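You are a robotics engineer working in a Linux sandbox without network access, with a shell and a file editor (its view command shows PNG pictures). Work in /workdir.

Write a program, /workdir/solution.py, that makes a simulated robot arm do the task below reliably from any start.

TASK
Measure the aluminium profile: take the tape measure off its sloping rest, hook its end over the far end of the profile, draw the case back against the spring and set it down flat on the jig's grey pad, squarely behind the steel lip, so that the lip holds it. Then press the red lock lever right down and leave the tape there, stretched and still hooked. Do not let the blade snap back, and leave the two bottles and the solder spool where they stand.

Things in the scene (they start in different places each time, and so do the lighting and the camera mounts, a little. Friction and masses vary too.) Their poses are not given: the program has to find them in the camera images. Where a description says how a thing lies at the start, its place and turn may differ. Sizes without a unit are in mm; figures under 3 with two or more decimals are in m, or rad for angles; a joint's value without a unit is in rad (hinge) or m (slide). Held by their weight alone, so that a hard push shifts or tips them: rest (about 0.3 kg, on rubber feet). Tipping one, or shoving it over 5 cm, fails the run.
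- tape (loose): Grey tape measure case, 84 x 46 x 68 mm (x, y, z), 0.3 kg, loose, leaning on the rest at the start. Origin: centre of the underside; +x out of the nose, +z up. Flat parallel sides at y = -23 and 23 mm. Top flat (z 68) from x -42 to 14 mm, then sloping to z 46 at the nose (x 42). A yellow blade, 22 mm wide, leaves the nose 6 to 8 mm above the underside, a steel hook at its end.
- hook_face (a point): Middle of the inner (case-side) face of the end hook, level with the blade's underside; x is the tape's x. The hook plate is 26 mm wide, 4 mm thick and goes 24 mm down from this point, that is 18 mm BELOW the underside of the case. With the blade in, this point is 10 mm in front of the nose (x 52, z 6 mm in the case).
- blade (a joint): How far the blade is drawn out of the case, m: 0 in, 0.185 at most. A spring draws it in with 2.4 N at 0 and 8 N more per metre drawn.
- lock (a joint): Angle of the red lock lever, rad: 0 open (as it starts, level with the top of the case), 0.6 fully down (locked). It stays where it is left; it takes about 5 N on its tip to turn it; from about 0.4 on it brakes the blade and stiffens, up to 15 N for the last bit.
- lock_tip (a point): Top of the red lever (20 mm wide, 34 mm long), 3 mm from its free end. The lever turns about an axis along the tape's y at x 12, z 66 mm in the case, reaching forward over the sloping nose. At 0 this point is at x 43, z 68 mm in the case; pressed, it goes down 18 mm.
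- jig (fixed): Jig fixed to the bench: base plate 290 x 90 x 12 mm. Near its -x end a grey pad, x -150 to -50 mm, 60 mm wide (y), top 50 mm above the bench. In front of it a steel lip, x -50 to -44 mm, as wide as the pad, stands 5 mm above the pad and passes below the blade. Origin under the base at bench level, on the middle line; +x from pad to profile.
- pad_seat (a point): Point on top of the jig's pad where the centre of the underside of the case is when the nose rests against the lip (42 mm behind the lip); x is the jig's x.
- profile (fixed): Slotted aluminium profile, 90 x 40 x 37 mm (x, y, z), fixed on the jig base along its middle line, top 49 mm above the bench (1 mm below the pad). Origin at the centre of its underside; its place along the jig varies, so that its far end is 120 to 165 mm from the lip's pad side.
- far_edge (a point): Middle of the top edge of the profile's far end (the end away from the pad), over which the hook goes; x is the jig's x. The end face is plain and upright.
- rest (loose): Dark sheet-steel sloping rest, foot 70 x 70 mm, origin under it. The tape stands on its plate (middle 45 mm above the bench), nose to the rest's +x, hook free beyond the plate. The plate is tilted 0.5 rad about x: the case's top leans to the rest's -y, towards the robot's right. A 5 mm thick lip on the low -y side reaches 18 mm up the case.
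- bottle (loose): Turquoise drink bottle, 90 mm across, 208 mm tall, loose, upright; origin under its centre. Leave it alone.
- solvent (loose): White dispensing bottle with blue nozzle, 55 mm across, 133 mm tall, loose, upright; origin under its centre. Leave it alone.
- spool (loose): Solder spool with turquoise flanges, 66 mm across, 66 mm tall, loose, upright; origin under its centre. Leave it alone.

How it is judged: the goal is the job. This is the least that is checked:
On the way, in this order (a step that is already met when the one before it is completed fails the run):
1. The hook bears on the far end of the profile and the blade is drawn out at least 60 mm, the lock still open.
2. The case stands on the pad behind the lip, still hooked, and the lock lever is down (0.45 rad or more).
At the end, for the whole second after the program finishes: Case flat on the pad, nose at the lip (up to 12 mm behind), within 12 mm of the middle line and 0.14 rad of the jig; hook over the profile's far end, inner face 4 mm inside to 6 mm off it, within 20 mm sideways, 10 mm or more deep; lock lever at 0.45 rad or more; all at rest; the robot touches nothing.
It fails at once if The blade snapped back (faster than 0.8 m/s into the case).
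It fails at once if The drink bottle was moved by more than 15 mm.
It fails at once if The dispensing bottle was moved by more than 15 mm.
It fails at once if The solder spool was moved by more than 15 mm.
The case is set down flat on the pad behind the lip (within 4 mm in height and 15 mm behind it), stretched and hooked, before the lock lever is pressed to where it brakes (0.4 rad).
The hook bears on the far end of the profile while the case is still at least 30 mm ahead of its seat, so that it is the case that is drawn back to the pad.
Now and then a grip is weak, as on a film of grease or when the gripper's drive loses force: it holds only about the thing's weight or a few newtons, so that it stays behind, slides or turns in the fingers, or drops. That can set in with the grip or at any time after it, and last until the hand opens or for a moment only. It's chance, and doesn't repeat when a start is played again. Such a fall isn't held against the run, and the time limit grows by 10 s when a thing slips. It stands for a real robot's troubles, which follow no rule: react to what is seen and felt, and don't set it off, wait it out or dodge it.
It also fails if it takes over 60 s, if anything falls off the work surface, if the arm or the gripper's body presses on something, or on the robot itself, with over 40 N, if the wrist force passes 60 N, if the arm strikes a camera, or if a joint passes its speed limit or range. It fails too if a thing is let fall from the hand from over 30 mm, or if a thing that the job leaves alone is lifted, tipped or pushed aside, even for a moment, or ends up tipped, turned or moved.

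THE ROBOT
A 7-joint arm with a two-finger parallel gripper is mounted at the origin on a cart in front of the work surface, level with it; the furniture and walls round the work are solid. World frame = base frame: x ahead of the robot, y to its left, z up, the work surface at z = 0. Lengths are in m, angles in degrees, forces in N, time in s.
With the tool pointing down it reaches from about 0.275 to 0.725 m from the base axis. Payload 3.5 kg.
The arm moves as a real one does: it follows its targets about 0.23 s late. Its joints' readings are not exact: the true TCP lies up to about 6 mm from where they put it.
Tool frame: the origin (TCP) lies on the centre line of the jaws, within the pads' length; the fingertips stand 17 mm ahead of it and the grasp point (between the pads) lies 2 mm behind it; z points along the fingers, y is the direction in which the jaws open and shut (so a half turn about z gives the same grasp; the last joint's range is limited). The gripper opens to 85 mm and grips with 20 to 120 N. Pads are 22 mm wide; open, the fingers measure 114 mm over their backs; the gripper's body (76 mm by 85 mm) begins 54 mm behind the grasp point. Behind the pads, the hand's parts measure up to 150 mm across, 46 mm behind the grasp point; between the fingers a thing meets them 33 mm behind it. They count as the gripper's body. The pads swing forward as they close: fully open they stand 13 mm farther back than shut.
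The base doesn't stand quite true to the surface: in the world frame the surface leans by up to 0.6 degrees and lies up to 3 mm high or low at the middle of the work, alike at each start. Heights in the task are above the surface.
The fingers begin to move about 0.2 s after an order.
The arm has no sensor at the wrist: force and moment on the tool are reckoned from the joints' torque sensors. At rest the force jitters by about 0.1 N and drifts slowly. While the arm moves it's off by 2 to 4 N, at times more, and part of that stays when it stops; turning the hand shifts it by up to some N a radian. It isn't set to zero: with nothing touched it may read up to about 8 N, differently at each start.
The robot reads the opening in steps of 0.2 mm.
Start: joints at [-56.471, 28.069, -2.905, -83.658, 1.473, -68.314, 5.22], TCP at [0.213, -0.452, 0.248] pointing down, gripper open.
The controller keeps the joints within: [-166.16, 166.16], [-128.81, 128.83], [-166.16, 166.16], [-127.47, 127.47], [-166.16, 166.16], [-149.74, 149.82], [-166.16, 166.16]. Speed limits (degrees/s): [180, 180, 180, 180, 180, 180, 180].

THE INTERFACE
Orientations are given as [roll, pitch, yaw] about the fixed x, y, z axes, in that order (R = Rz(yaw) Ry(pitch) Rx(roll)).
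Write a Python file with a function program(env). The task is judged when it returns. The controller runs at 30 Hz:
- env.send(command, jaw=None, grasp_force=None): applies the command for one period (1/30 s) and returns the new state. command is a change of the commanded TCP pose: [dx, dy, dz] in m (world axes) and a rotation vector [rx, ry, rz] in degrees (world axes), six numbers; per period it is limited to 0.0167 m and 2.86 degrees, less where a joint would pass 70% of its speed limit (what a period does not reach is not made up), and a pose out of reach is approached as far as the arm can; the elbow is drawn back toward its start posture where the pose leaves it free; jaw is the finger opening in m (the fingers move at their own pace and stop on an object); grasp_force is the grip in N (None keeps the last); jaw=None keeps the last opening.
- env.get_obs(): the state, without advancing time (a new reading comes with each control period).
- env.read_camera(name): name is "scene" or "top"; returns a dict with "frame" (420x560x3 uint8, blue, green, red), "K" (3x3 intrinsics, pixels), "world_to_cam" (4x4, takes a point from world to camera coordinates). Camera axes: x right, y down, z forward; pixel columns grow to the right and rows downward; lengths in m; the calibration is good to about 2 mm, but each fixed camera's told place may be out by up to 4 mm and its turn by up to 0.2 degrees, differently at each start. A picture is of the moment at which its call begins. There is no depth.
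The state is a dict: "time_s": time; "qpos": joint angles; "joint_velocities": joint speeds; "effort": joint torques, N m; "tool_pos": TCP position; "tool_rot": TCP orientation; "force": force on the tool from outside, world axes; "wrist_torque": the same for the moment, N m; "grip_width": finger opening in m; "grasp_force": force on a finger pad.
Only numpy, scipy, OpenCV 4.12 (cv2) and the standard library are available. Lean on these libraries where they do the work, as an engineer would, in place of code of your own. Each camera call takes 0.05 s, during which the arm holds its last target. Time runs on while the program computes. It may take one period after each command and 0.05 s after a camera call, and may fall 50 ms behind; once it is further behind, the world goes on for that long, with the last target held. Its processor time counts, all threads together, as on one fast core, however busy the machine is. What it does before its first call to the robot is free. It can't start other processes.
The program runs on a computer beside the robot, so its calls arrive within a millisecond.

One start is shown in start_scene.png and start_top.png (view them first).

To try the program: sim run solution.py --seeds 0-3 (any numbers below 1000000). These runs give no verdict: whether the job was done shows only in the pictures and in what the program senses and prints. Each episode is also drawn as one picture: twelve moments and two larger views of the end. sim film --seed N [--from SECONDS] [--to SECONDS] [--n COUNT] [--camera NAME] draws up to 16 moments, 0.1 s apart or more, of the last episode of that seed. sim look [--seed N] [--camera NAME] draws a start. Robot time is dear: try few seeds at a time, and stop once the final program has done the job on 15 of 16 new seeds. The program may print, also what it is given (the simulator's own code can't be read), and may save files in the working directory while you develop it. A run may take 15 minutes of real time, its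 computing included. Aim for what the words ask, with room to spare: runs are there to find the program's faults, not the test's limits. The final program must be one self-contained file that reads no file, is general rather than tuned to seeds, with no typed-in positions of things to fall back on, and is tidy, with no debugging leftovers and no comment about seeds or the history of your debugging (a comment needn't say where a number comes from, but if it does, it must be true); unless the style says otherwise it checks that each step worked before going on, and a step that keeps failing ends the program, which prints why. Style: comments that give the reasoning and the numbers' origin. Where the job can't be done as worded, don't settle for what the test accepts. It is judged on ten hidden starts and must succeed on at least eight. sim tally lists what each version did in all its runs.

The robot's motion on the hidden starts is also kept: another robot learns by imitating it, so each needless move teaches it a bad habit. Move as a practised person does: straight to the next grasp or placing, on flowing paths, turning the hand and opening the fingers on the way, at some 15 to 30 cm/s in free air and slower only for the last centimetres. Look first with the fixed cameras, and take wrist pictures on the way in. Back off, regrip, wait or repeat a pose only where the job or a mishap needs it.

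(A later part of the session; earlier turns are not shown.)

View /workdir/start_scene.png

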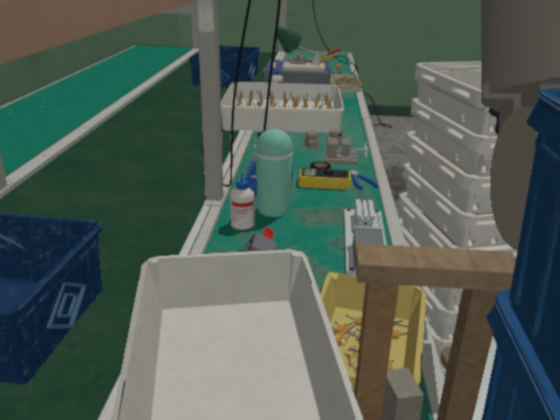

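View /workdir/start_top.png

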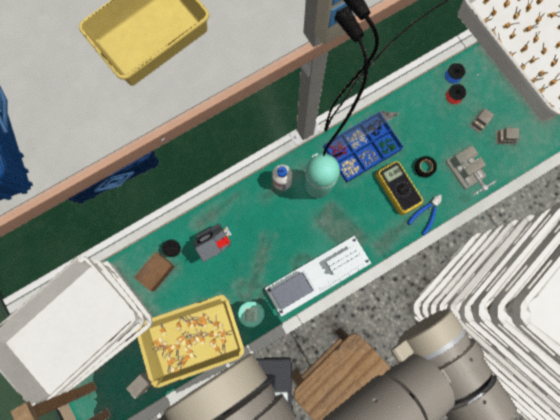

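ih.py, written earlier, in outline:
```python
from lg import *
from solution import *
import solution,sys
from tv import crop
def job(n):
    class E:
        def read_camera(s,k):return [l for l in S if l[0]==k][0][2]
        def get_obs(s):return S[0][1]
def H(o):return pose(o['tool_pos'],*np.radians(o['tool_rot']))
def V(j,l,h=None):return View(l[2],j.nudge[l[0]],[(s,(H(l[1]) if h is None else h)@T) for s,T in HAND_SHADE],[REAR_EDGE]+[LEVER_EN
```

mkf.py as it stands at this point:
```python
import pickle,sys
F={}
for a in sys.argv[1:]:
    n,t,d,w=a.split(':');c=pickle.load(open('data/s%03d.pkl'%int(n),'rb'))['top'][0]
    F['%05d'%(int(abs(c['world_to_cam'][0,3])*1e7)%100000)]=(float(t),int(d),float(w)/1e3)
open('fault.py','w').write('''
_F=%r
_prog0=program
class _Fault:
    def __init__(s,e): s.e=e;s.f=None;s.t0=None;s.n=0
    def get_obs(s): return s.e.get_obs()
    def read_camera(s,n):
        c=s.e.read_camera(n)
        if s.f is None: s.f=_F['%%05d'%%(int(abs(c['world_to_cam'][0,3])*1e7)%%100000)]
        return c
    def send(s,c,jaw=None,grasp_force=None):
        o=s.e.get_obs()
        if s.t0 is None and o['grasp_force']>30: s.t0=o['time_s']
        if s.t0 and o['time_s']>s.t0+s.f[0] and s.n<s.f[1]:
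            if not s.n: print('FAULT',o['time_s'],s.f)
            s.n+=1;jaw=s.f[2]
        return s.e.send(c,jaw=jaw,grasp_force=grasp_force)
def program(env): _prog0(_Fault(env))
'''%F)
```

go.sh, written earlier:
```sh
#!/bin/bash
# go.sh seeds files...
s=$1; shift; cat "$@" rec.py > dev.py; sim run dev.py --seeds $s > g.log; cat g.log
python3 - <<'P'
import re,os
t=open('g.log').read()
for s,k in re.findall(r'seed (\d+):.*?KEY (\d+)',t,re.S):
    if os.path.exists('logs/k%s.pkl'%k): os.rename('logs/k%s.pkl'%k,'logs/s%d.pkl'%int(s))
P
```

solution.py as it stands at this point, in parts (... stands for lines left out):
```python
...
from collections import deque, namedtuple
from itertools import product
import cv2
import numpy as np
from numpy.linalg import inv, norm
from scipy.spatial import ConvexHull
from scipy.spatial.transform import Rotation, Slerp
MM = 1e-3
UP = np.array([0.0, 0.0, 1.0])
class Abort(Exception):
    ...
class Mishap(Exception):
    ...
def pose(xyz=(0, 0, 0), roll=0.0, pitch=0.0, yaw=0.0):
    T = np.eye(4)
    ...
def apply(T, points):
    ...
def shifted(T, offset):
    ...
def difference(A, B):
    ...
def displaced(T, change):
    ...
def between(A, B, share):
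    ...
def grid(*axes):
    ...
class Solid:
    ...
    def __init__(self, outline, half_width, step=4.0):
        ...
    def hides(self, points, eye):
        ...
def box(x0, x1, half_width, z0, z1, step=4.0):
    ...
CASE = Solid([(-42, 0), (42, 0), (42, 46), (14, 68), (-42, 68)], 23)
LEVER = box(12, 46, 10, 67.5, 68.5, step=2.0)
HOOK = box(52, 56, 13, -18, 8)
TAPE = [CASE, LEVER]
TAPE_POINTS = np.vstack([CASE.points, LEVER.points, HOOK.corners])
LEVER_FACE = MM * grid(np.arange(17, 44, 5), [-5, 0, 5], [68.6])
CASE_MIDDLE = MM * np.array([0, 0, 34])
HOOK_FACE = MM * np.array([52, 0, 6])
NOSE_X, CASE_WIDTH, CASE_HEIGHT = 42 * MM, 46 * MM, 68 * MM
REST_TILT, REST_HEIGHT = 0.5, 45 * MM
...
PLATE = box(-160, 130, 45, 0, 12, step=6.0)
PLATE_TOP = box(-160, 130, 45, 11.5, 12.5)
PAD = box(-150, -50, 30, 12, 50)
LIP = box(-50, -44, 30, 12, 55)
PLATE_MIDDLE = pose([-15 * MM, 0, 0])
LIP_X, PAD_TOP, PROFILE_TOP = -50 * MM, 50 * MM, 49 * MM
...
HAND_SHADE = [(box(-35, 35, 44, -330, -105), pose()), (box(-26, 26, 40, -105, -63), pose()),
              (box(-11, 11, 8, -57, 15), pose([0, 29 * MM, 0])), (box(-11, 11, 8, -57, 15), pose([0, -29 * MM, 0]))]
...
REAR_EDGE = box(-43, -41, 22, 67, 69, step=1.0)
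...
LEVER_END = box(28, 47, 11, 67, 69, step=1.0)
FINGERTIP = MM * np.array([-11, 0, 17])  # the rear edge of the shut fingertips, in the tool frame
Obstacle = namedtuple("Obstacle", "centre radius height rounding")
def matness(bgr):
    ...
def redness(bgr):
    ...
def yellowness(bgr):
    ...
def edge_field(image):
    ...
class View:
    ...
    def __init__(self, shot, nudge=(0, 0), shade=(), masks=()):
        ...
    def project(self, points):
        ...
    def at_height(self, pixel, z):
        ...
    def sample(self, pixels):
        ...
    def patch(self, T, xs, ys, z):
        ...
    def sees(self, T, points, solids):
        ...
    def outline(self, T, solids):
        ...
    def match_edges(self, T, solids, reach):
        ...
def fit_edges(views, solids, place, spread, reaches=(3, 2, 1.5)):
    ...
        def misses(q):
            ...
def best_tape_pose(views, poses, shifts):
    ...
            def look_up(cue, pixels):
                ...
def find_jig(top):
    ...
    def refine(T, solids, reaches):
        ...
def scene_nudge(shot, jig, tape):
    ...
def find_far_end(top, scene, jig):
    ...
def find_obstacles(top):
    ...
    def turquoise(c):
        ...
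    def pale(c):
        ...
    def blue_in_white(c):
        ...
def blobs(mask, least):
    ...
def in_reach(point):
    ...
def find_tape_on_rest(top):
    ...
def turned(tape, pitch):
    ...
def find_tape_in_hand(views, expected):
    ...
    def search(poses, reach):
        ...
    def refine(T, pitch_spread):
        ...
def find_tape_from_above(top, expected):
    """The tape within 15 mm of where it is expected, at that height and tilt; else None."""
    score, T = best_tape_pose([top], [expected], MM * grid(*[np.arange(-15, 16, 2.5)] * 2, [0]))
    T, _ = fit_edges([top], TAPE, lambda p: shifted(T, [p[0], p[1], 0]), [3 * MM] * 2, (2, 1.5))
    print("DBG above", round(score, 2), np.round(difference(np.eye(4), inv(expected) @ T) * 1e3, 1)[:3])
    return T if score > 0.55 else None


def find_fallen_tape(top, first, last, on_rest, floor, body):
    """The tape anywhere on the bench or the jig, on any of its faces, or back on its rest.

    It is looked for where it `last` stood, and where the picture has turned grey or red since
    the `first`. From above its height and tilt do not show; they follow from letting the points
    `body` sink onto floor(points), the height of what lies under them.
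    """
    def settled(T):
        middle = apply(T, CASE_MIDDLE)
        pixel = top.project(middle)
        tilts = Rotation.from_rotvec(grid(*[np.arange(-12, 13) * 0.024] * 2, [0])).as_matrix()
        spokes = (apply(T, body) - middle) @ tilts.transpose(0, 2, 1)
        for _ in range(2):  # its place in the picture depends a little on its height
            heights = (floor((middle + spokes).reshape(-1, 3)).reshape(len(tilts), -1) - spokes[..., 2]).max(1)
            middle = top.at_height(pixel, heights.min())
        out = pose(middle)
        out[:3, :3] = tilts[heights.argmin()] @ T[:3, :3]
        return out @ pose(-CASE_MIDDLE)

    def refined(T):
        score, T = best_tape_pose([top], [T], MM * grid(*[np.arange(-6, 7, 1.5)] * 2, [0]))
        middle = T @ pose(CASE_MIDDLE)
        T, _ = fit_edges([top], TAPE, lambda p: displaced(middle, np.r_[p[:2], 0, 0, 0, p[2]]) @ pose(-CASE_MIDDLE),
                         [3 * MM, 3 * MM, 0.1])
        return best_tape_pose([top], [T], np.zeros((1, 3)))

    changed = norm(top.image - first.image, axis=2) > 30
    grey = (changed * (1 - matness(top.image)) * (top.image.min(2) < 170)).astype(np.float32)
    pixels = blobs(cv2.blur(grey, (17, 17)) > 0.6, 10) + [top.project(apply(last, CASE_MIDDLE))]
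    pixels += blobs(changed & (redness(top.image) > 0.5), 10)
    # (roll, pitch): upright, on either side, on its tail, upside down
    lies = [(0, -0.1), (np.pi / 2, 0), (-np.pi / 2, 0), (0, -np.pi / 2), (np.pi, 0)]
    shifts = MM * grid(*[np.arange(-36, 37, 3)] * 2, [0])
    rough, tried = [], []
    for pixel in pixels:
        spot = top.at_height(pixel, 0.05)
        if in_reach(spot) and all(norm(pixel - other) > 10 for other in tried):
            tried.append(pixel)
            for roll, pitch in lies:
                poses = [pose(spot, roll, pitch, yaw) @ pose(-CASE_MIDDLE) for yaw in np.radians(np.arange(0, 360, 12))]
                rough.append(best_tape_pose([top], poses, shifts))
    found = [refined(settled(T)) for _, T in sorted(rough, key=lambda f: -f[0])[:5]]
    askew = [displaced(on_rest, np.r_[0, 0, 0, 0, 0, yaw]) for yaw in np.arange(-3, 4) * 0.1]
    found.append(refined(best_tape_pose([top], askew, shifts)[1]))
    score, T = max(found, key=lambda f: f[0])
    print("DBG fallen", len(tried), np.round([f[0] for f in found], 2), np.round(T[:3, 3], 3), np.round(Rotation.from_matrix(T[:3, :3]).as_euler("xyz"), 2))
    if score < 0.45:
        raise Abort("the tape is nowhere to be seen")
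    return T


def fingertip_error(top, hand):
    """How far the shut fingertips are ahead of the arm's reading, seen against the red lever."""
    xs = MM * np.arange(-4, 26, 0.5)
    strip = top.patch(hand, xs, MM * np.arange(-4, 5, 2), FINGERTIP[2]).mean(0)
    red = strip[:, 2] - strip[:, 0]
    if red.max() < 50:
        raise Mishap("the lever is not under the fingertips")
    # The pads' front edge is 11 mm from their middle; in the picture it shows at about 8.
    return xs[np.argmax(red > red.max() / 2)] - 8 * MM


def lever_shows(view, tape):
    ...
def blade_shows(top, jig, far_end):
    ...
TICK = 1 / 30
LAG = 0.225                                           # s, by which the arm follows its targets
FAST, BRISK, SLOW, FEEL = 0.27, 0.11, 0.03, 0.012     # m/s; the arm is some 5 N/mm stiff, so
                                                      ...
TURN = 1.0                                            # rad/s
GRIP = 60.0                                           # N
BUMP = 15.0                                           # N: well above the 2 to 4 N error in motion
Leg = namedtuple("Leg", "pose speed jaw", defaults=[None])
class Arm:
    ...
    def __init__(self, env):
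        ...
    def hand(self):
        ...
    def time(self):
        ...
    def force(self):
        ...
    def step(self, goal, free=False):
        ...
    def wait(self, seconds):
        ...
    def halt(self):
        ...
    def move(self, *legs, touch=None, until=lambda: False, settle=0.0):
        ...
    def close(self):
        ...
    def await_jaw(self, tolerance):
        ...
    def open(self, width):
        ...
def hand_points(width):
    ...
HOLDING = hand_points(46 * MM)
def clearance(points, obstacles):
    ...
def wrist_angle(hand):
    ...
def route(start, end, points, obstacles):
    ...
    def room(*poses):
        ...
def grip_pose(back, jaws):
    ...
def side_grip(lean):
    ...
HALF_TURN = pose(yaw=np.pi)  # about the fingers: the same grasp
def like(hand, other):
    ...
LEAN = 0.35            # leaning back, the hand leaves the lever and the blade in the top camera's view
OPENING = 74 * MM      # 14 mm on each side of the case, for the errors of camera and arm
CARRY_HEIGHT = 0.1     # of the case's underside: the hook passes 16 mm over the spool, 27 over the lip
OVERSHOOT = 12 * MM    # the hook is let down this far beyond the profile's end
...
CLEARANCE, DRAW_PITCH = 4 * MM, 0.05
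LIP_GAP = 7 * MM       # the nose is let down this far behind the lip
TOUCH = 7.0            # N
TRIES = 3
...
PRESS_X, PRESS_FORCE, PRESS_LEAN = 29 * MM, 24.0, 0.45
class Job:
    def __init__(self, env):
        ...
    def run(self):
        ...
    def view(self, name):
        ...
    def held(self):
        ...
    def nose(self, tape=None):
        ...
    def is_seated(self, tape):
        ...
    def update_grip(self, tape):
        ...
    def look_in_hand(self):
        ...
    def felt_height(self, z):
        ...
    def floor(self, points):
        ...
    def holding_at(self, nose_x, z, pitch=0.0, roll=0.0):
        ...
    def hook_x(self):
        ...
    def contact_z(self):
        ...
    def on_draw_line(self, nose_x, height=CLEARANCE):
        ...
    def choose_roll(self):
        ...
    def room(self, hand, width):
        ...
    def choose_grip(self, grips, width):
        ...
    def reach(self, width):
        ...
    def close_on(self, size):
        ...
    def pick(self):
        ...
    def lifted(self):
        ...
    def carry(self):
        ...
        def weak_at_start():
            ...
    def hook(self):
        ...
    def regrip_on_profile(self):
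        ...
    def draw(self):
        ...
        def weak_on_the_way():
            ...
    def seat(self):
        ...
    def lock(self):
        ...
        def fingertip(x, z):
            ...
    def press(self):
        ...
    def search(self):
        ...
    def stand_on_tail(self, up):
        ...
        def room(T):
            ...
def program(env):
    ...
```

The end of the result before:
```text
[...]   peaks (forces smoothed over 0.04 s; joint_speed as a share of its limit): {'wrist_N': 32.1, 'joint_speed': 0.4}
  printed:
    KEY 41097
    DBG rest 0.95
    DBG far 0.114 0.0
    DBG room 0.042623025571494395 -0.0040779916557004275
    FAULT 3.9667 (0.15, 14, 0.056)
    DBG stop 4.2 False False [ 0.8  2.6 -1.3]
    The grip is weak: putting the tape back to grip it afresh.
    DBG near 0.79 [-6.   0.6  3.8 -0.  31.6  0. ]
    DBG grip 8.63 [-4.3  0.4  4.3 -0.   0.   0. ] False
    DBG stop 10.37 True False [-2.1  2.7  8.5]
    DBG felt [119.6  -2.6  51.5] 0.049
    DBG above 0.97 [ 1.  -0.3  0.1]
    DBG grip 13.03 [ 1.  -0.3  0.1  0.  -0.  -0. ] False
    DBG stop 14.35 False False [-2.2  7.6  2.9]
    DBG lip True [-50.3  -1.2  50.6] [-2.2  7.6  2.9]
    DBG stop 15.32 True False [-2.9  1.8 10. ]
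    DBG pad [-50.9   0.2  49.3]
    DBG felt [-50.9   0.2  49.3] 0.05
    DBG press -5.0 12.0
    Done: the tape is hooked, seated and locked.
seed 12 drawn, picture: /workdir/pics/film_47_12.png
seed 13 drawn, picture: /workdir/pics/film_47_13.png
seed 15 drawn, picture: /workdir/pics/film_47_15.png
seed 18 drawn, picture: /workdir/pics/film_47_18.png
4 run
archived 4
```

```bash
cd /workdir; cat > fv.py <<'E'
from ih import *
import time
solution.print=print
R=[]
for n in map(int,sys.argv[1:]):
    j,L,S=job(n)
    for k,l in enumerate(S):
        if k>1 and l[0]=='top' and H(l[1])[2,3]>.22:
            v=View(l[2]);t=time.process_time()
            try:T=find_fallen_tape(v,j.first,j.tape,j.on_rest,j.floor,np.vstack([CASE.points[::2], CASE.corners, HOOK.corners]))
            except Abort: T=j.tape
            print(time.process_time()-t)
            R+=[crop(v,apply(T,CASE_MIDDLE),80,80,5)[0],show(v,T,5,80)]
while len(R)%4:R.append(R[0]*0)
cv2.imwrite('p.png',np.vstack([np.hstack(R[i:i+4]) for i in range(0,len(R),4)]))
E
OMP_NUM_THREADS=1 python3 fv.py 12
```

View /workdir/p.png

```text
DBG rest 1.01
DBG far 0.088 0.0
DBG fallen 8 [0.86 0.86 0.79 0.74 0.58 0.9 ] [ 0.57  -0.019  0.045] [ 0.5  -0.   -0.68]
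3.544345976
DBG fallen 6 [0.67 0.68 0.69 0.49 0.61 0.75] [ 0.573 -0.016  0.045] [ 0.5  0.  -0.6]
2.7295432379999998
DBG fallen 6 [0.79 0.62 0.55 0.51 0.5  0.27] [ 0.548 -0.074  0.023] [-1.57  0.   -0.67]
2.7600235559999993
```

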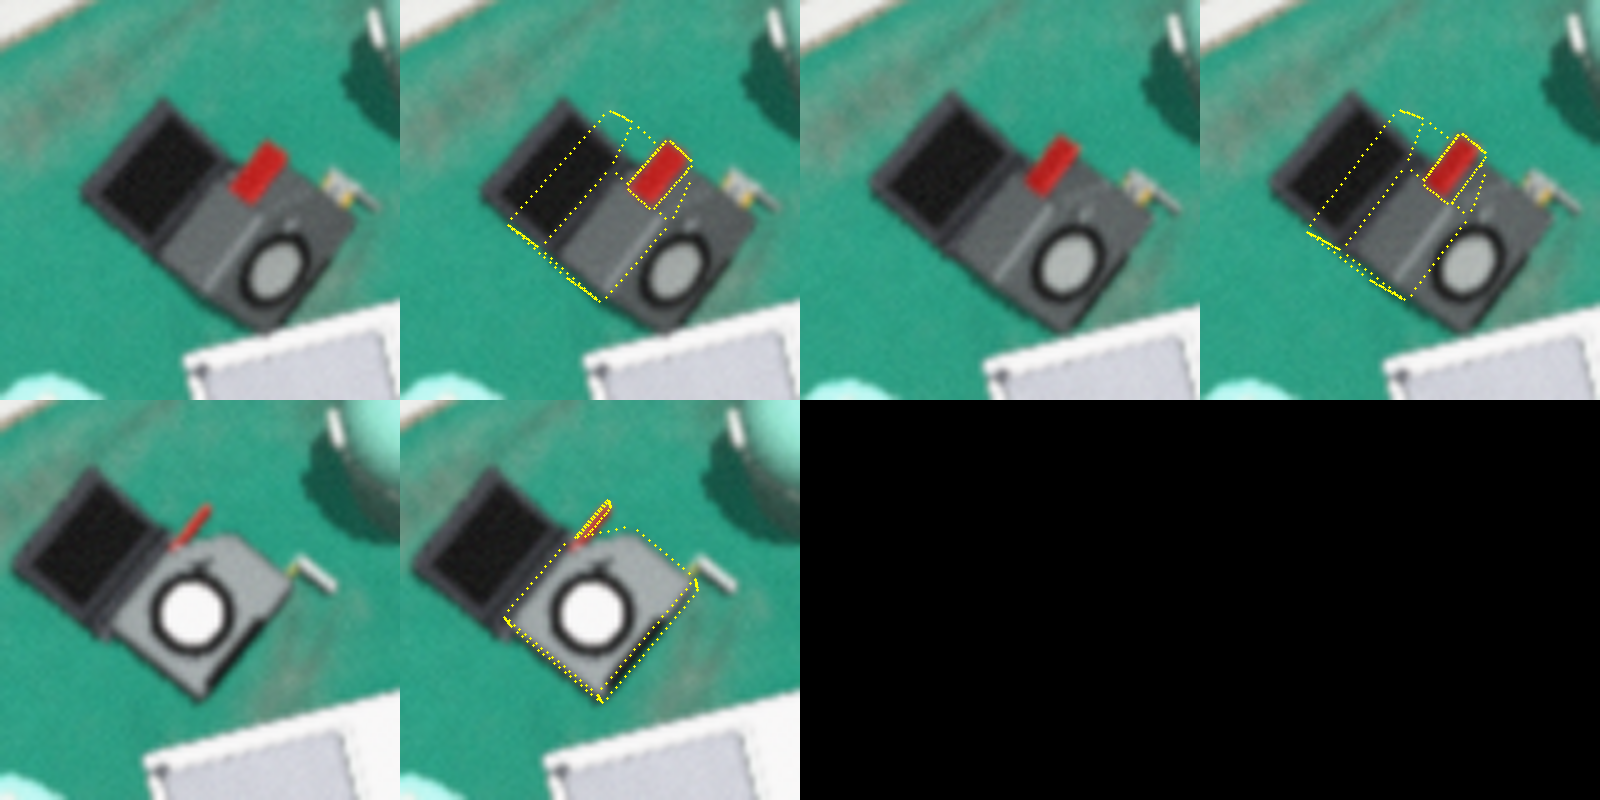

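```bash
cd /workdir; python3 - <<'E'
s=open('solution.py').read()
def cut(a,b,new):
    global s
    i=s.index(a);j=s.index(b,i) if b else len(s);s=s[:i]+new+s[j:]
cut("def find_fallen_tape","def fingertip_error",'''def find_fallen_tape(top, first, last, on_rest, floor, body):
    """The tape anywhere on the bench or the jig: on a face, leaning, or back on its rest.

    It is looked for where it `last` stood, and where the picture has turned grey or red since
    the `first`. From above its height does not show and its tilt only poorly; they follow from
    letting the points `body` sink onto floor(points), the height of what lies under them.
    """
    def settled(T, steps):
        """T lowered along the camera's ray, and tilted by up to so many steps to lie lowest."""
        middle = apply(T, CASE_MIDDLE)
        pixel = top.project(middle)
        tilts = Rotation.from_rotvec(grid(*[np.arange(-steps, steps + 1) * 0.024] * 2, [0])).as_matrix()
        spokes = (apply(T, body) - middle) @ tilts.transpose(0, 2, 1)
        for _ in range(2):  # where it is depends a little on how high it is
            heights = (floor((middle + spokes).reshape(-1, 3)).reshape(len(tilts), -1) - spokes[..., 2]).max(1)
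            middle = top.at_height(pixel, heights.min())
        out = pose(middle)
        out[:3, :3] = tilts[heights.argmin()] @ T[:3, :3]
        return out @ pose(-CASE_MIDDLE)

    def fitted(T, tilt):
        middle = best_tape_pose([top], [T], MM * grid(*[np.arange(-6, 7, 1.5)] * 2, [0]))[1] @ pose(CASE_MIDDLE)
        return fit_edges([top], TAPE, lambda p: displaced(middle, np.r_[p[:2], 0, p[2:]]) @ pose(-CASE_MIDDLE),
                         [3 * MM, 3 * MM, tilt, tilt, 0.1])[0]

    def rated(T, bonus):
        return best_tape_pose([top], [T], np.zeros((1, 3)))[0] + bonus, T

    on_bench = cv2.blur(matness(first.image), (61, 61)) > 0.25
    changed = on_bench & (norm(top.image - first.image, axis=2) > 30)
    grey = (changed * (1 - matness(top.image))).astype(np.float32)
    pixels = blobs(cv2.blur(grey, (17, 17)) > 0.6, 10) + [top.project(apply(last, CASE_MIDDLE))]
    pixels += blobs(changed & (redness(top.image) > 0.5), 10)
    # (roll, pitch): upright, leaning or lying to either side, on its tail, upside down
    lies = [(0, -0.1), (0.8, 0), (-0.8, 0), (np.pi / 2, 0), (-np.pi / 2, 0), (0, -np.pi / 2), (np.pi, 0)]
    shifts = MM * grid(*[np.arange(-33, 34, 3)] * 2, [0])
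    rough, tried = [], []
    for pixel in pixels:
        spot = top.at_height(pixel, 0.05)
        if in_reach(spot) and all(norm(pixel - other) > 8 for other in tried):
            tried.append(pixel)
            for roll, pitch in lies:
                poses = [pose(spot, roll, pitch, yaw) @ pose(-CASE_MIDDLE) for yaw in np.radians(np.arange(0, 360, 12))]
                rough.append(best_tape_pose([top], poses, shifts))
    # A pose that stands by itself is preferred to one that needs something to lean on.
    askew = [displaced(on_rest, np.r_[0, 0, 0, 0, 0, yaw]) for yaw in np.arange(-3, 4) * 0.1]
    found = [rated(fitted(best_tape_pose([top], askew, shifts)[1], 1e-3), 0.06)]
    for _, T in sorted(rough, key=lambda f: -f[0])[:6]:
        found += [rated(fitted(settled(T, 12), 1e-3), 0.06), rated(settled(fitted(T, 0.2), 0), 0.0)]
    score, T = max(found, key=lambda f: f[0])
    print("DBG fallen", len(tried), np.round([f[0] for f in found], 2), np.round(T[:3, 3], 3), np.round(Rotation.from_matrix(T[:3, :3]).as_euler("xyz"), 2))
    if score < 0.5:
        raise Abort("the tape is nowhere to be seen")
    return T


''')
open('solution.py','w').write(s)
E
OMP_NUM_THREADS=1 python3 fv.py 12; python3 mkf.py 0:1.0:9:56 14:1.3:9:56 16:5.2:3:49 17:2.3:9:56; ./go.sh 0,14,16,17 solution.py fault.py
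```

```text
DBG rest 1.01
DBG far 0.088 0.0
DBG fallen 3 [0.96 1.02 0.96 1.02 0.97 0.84 1.05 0.92 0.89 0.92 0.85 0.84 0.86] [ 0.531 -0.074  0.025] [-0.57  0.05 -0.58]
1.851326614
DBG fallen 3 [0.8  0.86 1.04 0.99 0.97 0.99 1.   0.54 0.51 0.55 0.54 0.73 0.77] [ 0.536 -0.074  0.024] [-0.67  0.03 -0.6 ]
1.8862963030000004
DBG fallen 3 [0.34 0.85 0.53 0.59 0.6  0.52 0.4  0.8  0.5  0.55 0.53 0.58 0.55] [ 0.548 -0.074  0.023] [-1.57 -0.   -0.67]
1.873296185
seed 0: ran (28.94 s, 1.16 s of it while the program computed)
  peaks (forces smoothed over 0.04 s; joint_speed as a share of its limit): {'wrist_N': 25.22, 'joint_speed': 0.36}
  printed:
    KEY 24224
    DBG rest 0.99
    DBG far 0.109 0.0
    DBG room 0.012936883227716132 -1.2189810119395674
    FAULT 5.2583 (1.0, 9, 0.056)
    Mishap: the tape has left the fingers.
    DBG fallen 2 [0.32 1.12 1.   0.7  0.8  0.73 0.65 0.71 0.52 0.4  0.58 0.67 0.6 ] [ 0.549 -0.094  0.008] [-0.01 -0.2  -1.29]
    DBG room 0.02057744653346846 -1.13842371871263
    DBG near 0.75 [-0.1  2.7 -2.1 -0.   6.9  0. ]
    DBG grip 15.71 [ 0.3  2.7 -2.2  0.   0.1 -0. ] False
    DBG stop 17.54 True False [-1.  -1.7  8.4]
    DBG felt [112.7   1.7  49.2] 0.049
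    DBG above 0.99 [-1.3 -1.3 -0.1]
    DBG grip 20.11 [-1.3 -1.3 -0.1  0.  -0.  -0. ] False
    DBG stop 21.43 False False [-1.8  8.6  1.6]
    DBG lip True [-49.3  -0.4  51.6] [-1.8  8.6  1.6]
    DBG stop 22.39 True False [-1.3  2.4  7.2]
    DBG pad [-49.6  -1.5  49.1]
    DBG felt [-49.6  -1.5  49.1] 0.05
    DBG press -0.5 11.7
    Done: the tape is hooked, seated and locked.
seed 14: ran (27.57 s, 1.93 s of it while the program computed)
  peaks (forces smoothed over 0.04 s; joint_speed as a share of its limit): {'wrist_N': 27.69, 'joint_speed': 0.55}
  printed:
    KEY 43256
    DBG rest 1.05
    DBG far 0.10200000000000001 0.0
    DBG room 0.032787281178527736 -0.6177739461928279
    FAULT 5.075 (1.3, 9, 0.056)
    DBG near 0.15 [-4.   1.6 -0.8  0.  28.8 -0. ]
    DBG wide 0.44 [  12.3   11.1  -29.6   -0.  -823.2   -0. ]
    DBG grip 5.58 [  12.3   11.1  -29.6   -0.  -823.2   -0. ] True
    The grip is not as it should be: gripping the tape afresh on the profile.
    Mishap: the tape has left the fingers.
    DBG fallen 4 [0.29 0.93 0.96 0.92 0.94 0.43 0.77 0.56 0.7  0.65 0.66 0.63 0.54] [ 0.49  -0.262  0.056] [-0.01 -0.2  -1.4 ]
    DBG room 0.05344467463491896 -0.9258804089875466
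    DBG near 0.84 [-3.5  1.2 -1.9  0.  44.4 -0. ]
    DBG grip 14.41 [-0.7  1.3 -2.6 -0.   0.   0. ] False
    DBG stop 16.27 True False [-1.   1.   9.9]
    DBG felt [106.    2.1  49.8] 0.049
    DBG above 1.06 [-0.9 -2.5 -0. ]
    DBG grip 18.81 [-0.9 -2.5 -0.  -0.  -0.   0. ] False
    DBG stop 20.02 False False [-3.9  6.5  2. ]
    DBG lip True [-51.1  -1.   51.5] [-3.9  6.5  2. ]
    DBG stop 20.99 True False [-2.7  3.4 12.3]
    DBG pad [-51.1  -3.1  49.2]
    DBG felt [-51.1  -3.1  49.2] 0.05
    DBG press -8.0 10.8
    Done: the tape is hooked, seated and locked.
seed 16: ran (34.25 s, 1.47 s of it while the program computed)
  peaks (forces smoothed over 0.04 s; joint_speed as a share of its limit): {'wrist_N': 38.74, 'joint_speed': 0.55}
  printed:
    KEY 85333
    DBG rest 1.08
    DBG far 0.077 0.0
    DBG room 0.042623025571494395 -0.6729286550191914
    DBG near 0.94 [-1.5 -4.2  2.1  0.  74.2  0. ]
    DBG grip 5.53 [ 2.5 -4.3  1.2 -0.   0.1 -0. ] False
    DBG stop 7.67 True False [-1.6  0.   9. ]
    DBG felt [83.3 -1.9 50.5] 0.049
    FAULT 9.0 (5.2, 3, 0.049)
    DBG stop 9.23 False False [-1.2  2.7  3.6]
    DBG stop 10.6 False True [-1.3  2.  29.9]
    Mishap: the case is stuck on the jig.
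    DBG stop 10.9 True False [ 5.  -6.6  7.7]
    DBG fallen 3 [0.31 1.16 1.08 1.16 1.06 1.11 1.03 1.06 1.05 0.55 0.67 0.63 0.64] [ 0.499 -0.356  0.015] [-0.01 -0.07 -1.06]
    DBG room 0.039101357010625976 -0.44096928878961
    DBG stop 17.98 False False [ 0.2 -0.8  0.8]
    The grip is weak: putting the tape back to grip it afresh.
    DBG near 0.96 [-6.1 -3.7  3.4 -0.  61.5  0. ]
    DBG grip 21.65 [-3.2 -3.7  3.  -0.   0.1  0. ] False
    DBG stop 23.28 True False [0.8 1.2 7.5]
    DBG felt [79.9  0.  52.1] 0.049
    DBG above 0.94 [ 4.  -0.7  0.2]
    DBG grip 25.55 [ 4.  -0.7  0.2  0.   0.  -0. ] False
    DBG stop 26.8 False False [-2.7  9.   2.1]
    DBG lip True [-51.6  -1.3  51. ] [-2.7  9.   2.1]
    DBG stop 27.7 True False [-1.5  3.9 11. ]
    DBG pad [-51.9  -3.6  49.3]
    DBG felt [-51.9  -3.6  49.3] 0.05
    DBG press 0.0 12.2
    Done: the tape is hooked, seated and locked.
seed 17: ran (20.52 s, 0.3 s of it while the program computed)
  peaks (forces smoothed over 0.04 s; joint_speed as a share of its limit): {'wrist_N': 47.94, 'joint_speed': 0.37}
  printed:
    KEY 82814
    DBG rest 0.99
    DBG far 0.083 0.0
    DBG room 0.042623025571494395 -0.32414546628375474
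    DBG near 0.87 [ 1.5 -3.8  3.6 -0.  41.3 -0. ]
    DBG grip 6.0 [ 1.6 -4.   5.3 -0.   0.   0. ] False
    FAULT 6.2 (2.3, 9, 0.056)
    DBG stop 6.83 True True [-6.2  6.8 25.6]
    The grip is not as it should be: gripping the tape afresh on the profile.
    DBG stop 7.13 True False [ 2.8 -1.4  9.6]
    DBG above 0.87 [-11.5   1.5   0. ]
    DBG above 0.95 [1.9 1.4 0.1]
    DBG grip 11.98 [ 1.9  1.4  0.1 -0.   0.   0. ] False
    DBG stop 13.13 False False [-4.3  7.6  1.9]
    DBG lip True [-52.5  -1.7  51.1] [-4.3  7.6  1.9]
    DBG stop 14.03 True False [-5.5  2.1 10.6]
    DBG pad [-52.6  -2.6  51.2]
    DBG felt [-52.6  -2.6  51.2] 0.05
    DBG press -5.5 13.3
    Done: the tape is hooked, seated and locked.
seed 0 drawn, picture: /workdir/pics/film_51_0.png
seed 14 drawn, picture: /workdir/pics/film_51_14.png
seed 16 drawn, picture: /workdir/pics/film_51_16.png
seed 17 drawn, picture: /workdir/pics/film_51_17.png
4 run
archived 5
```

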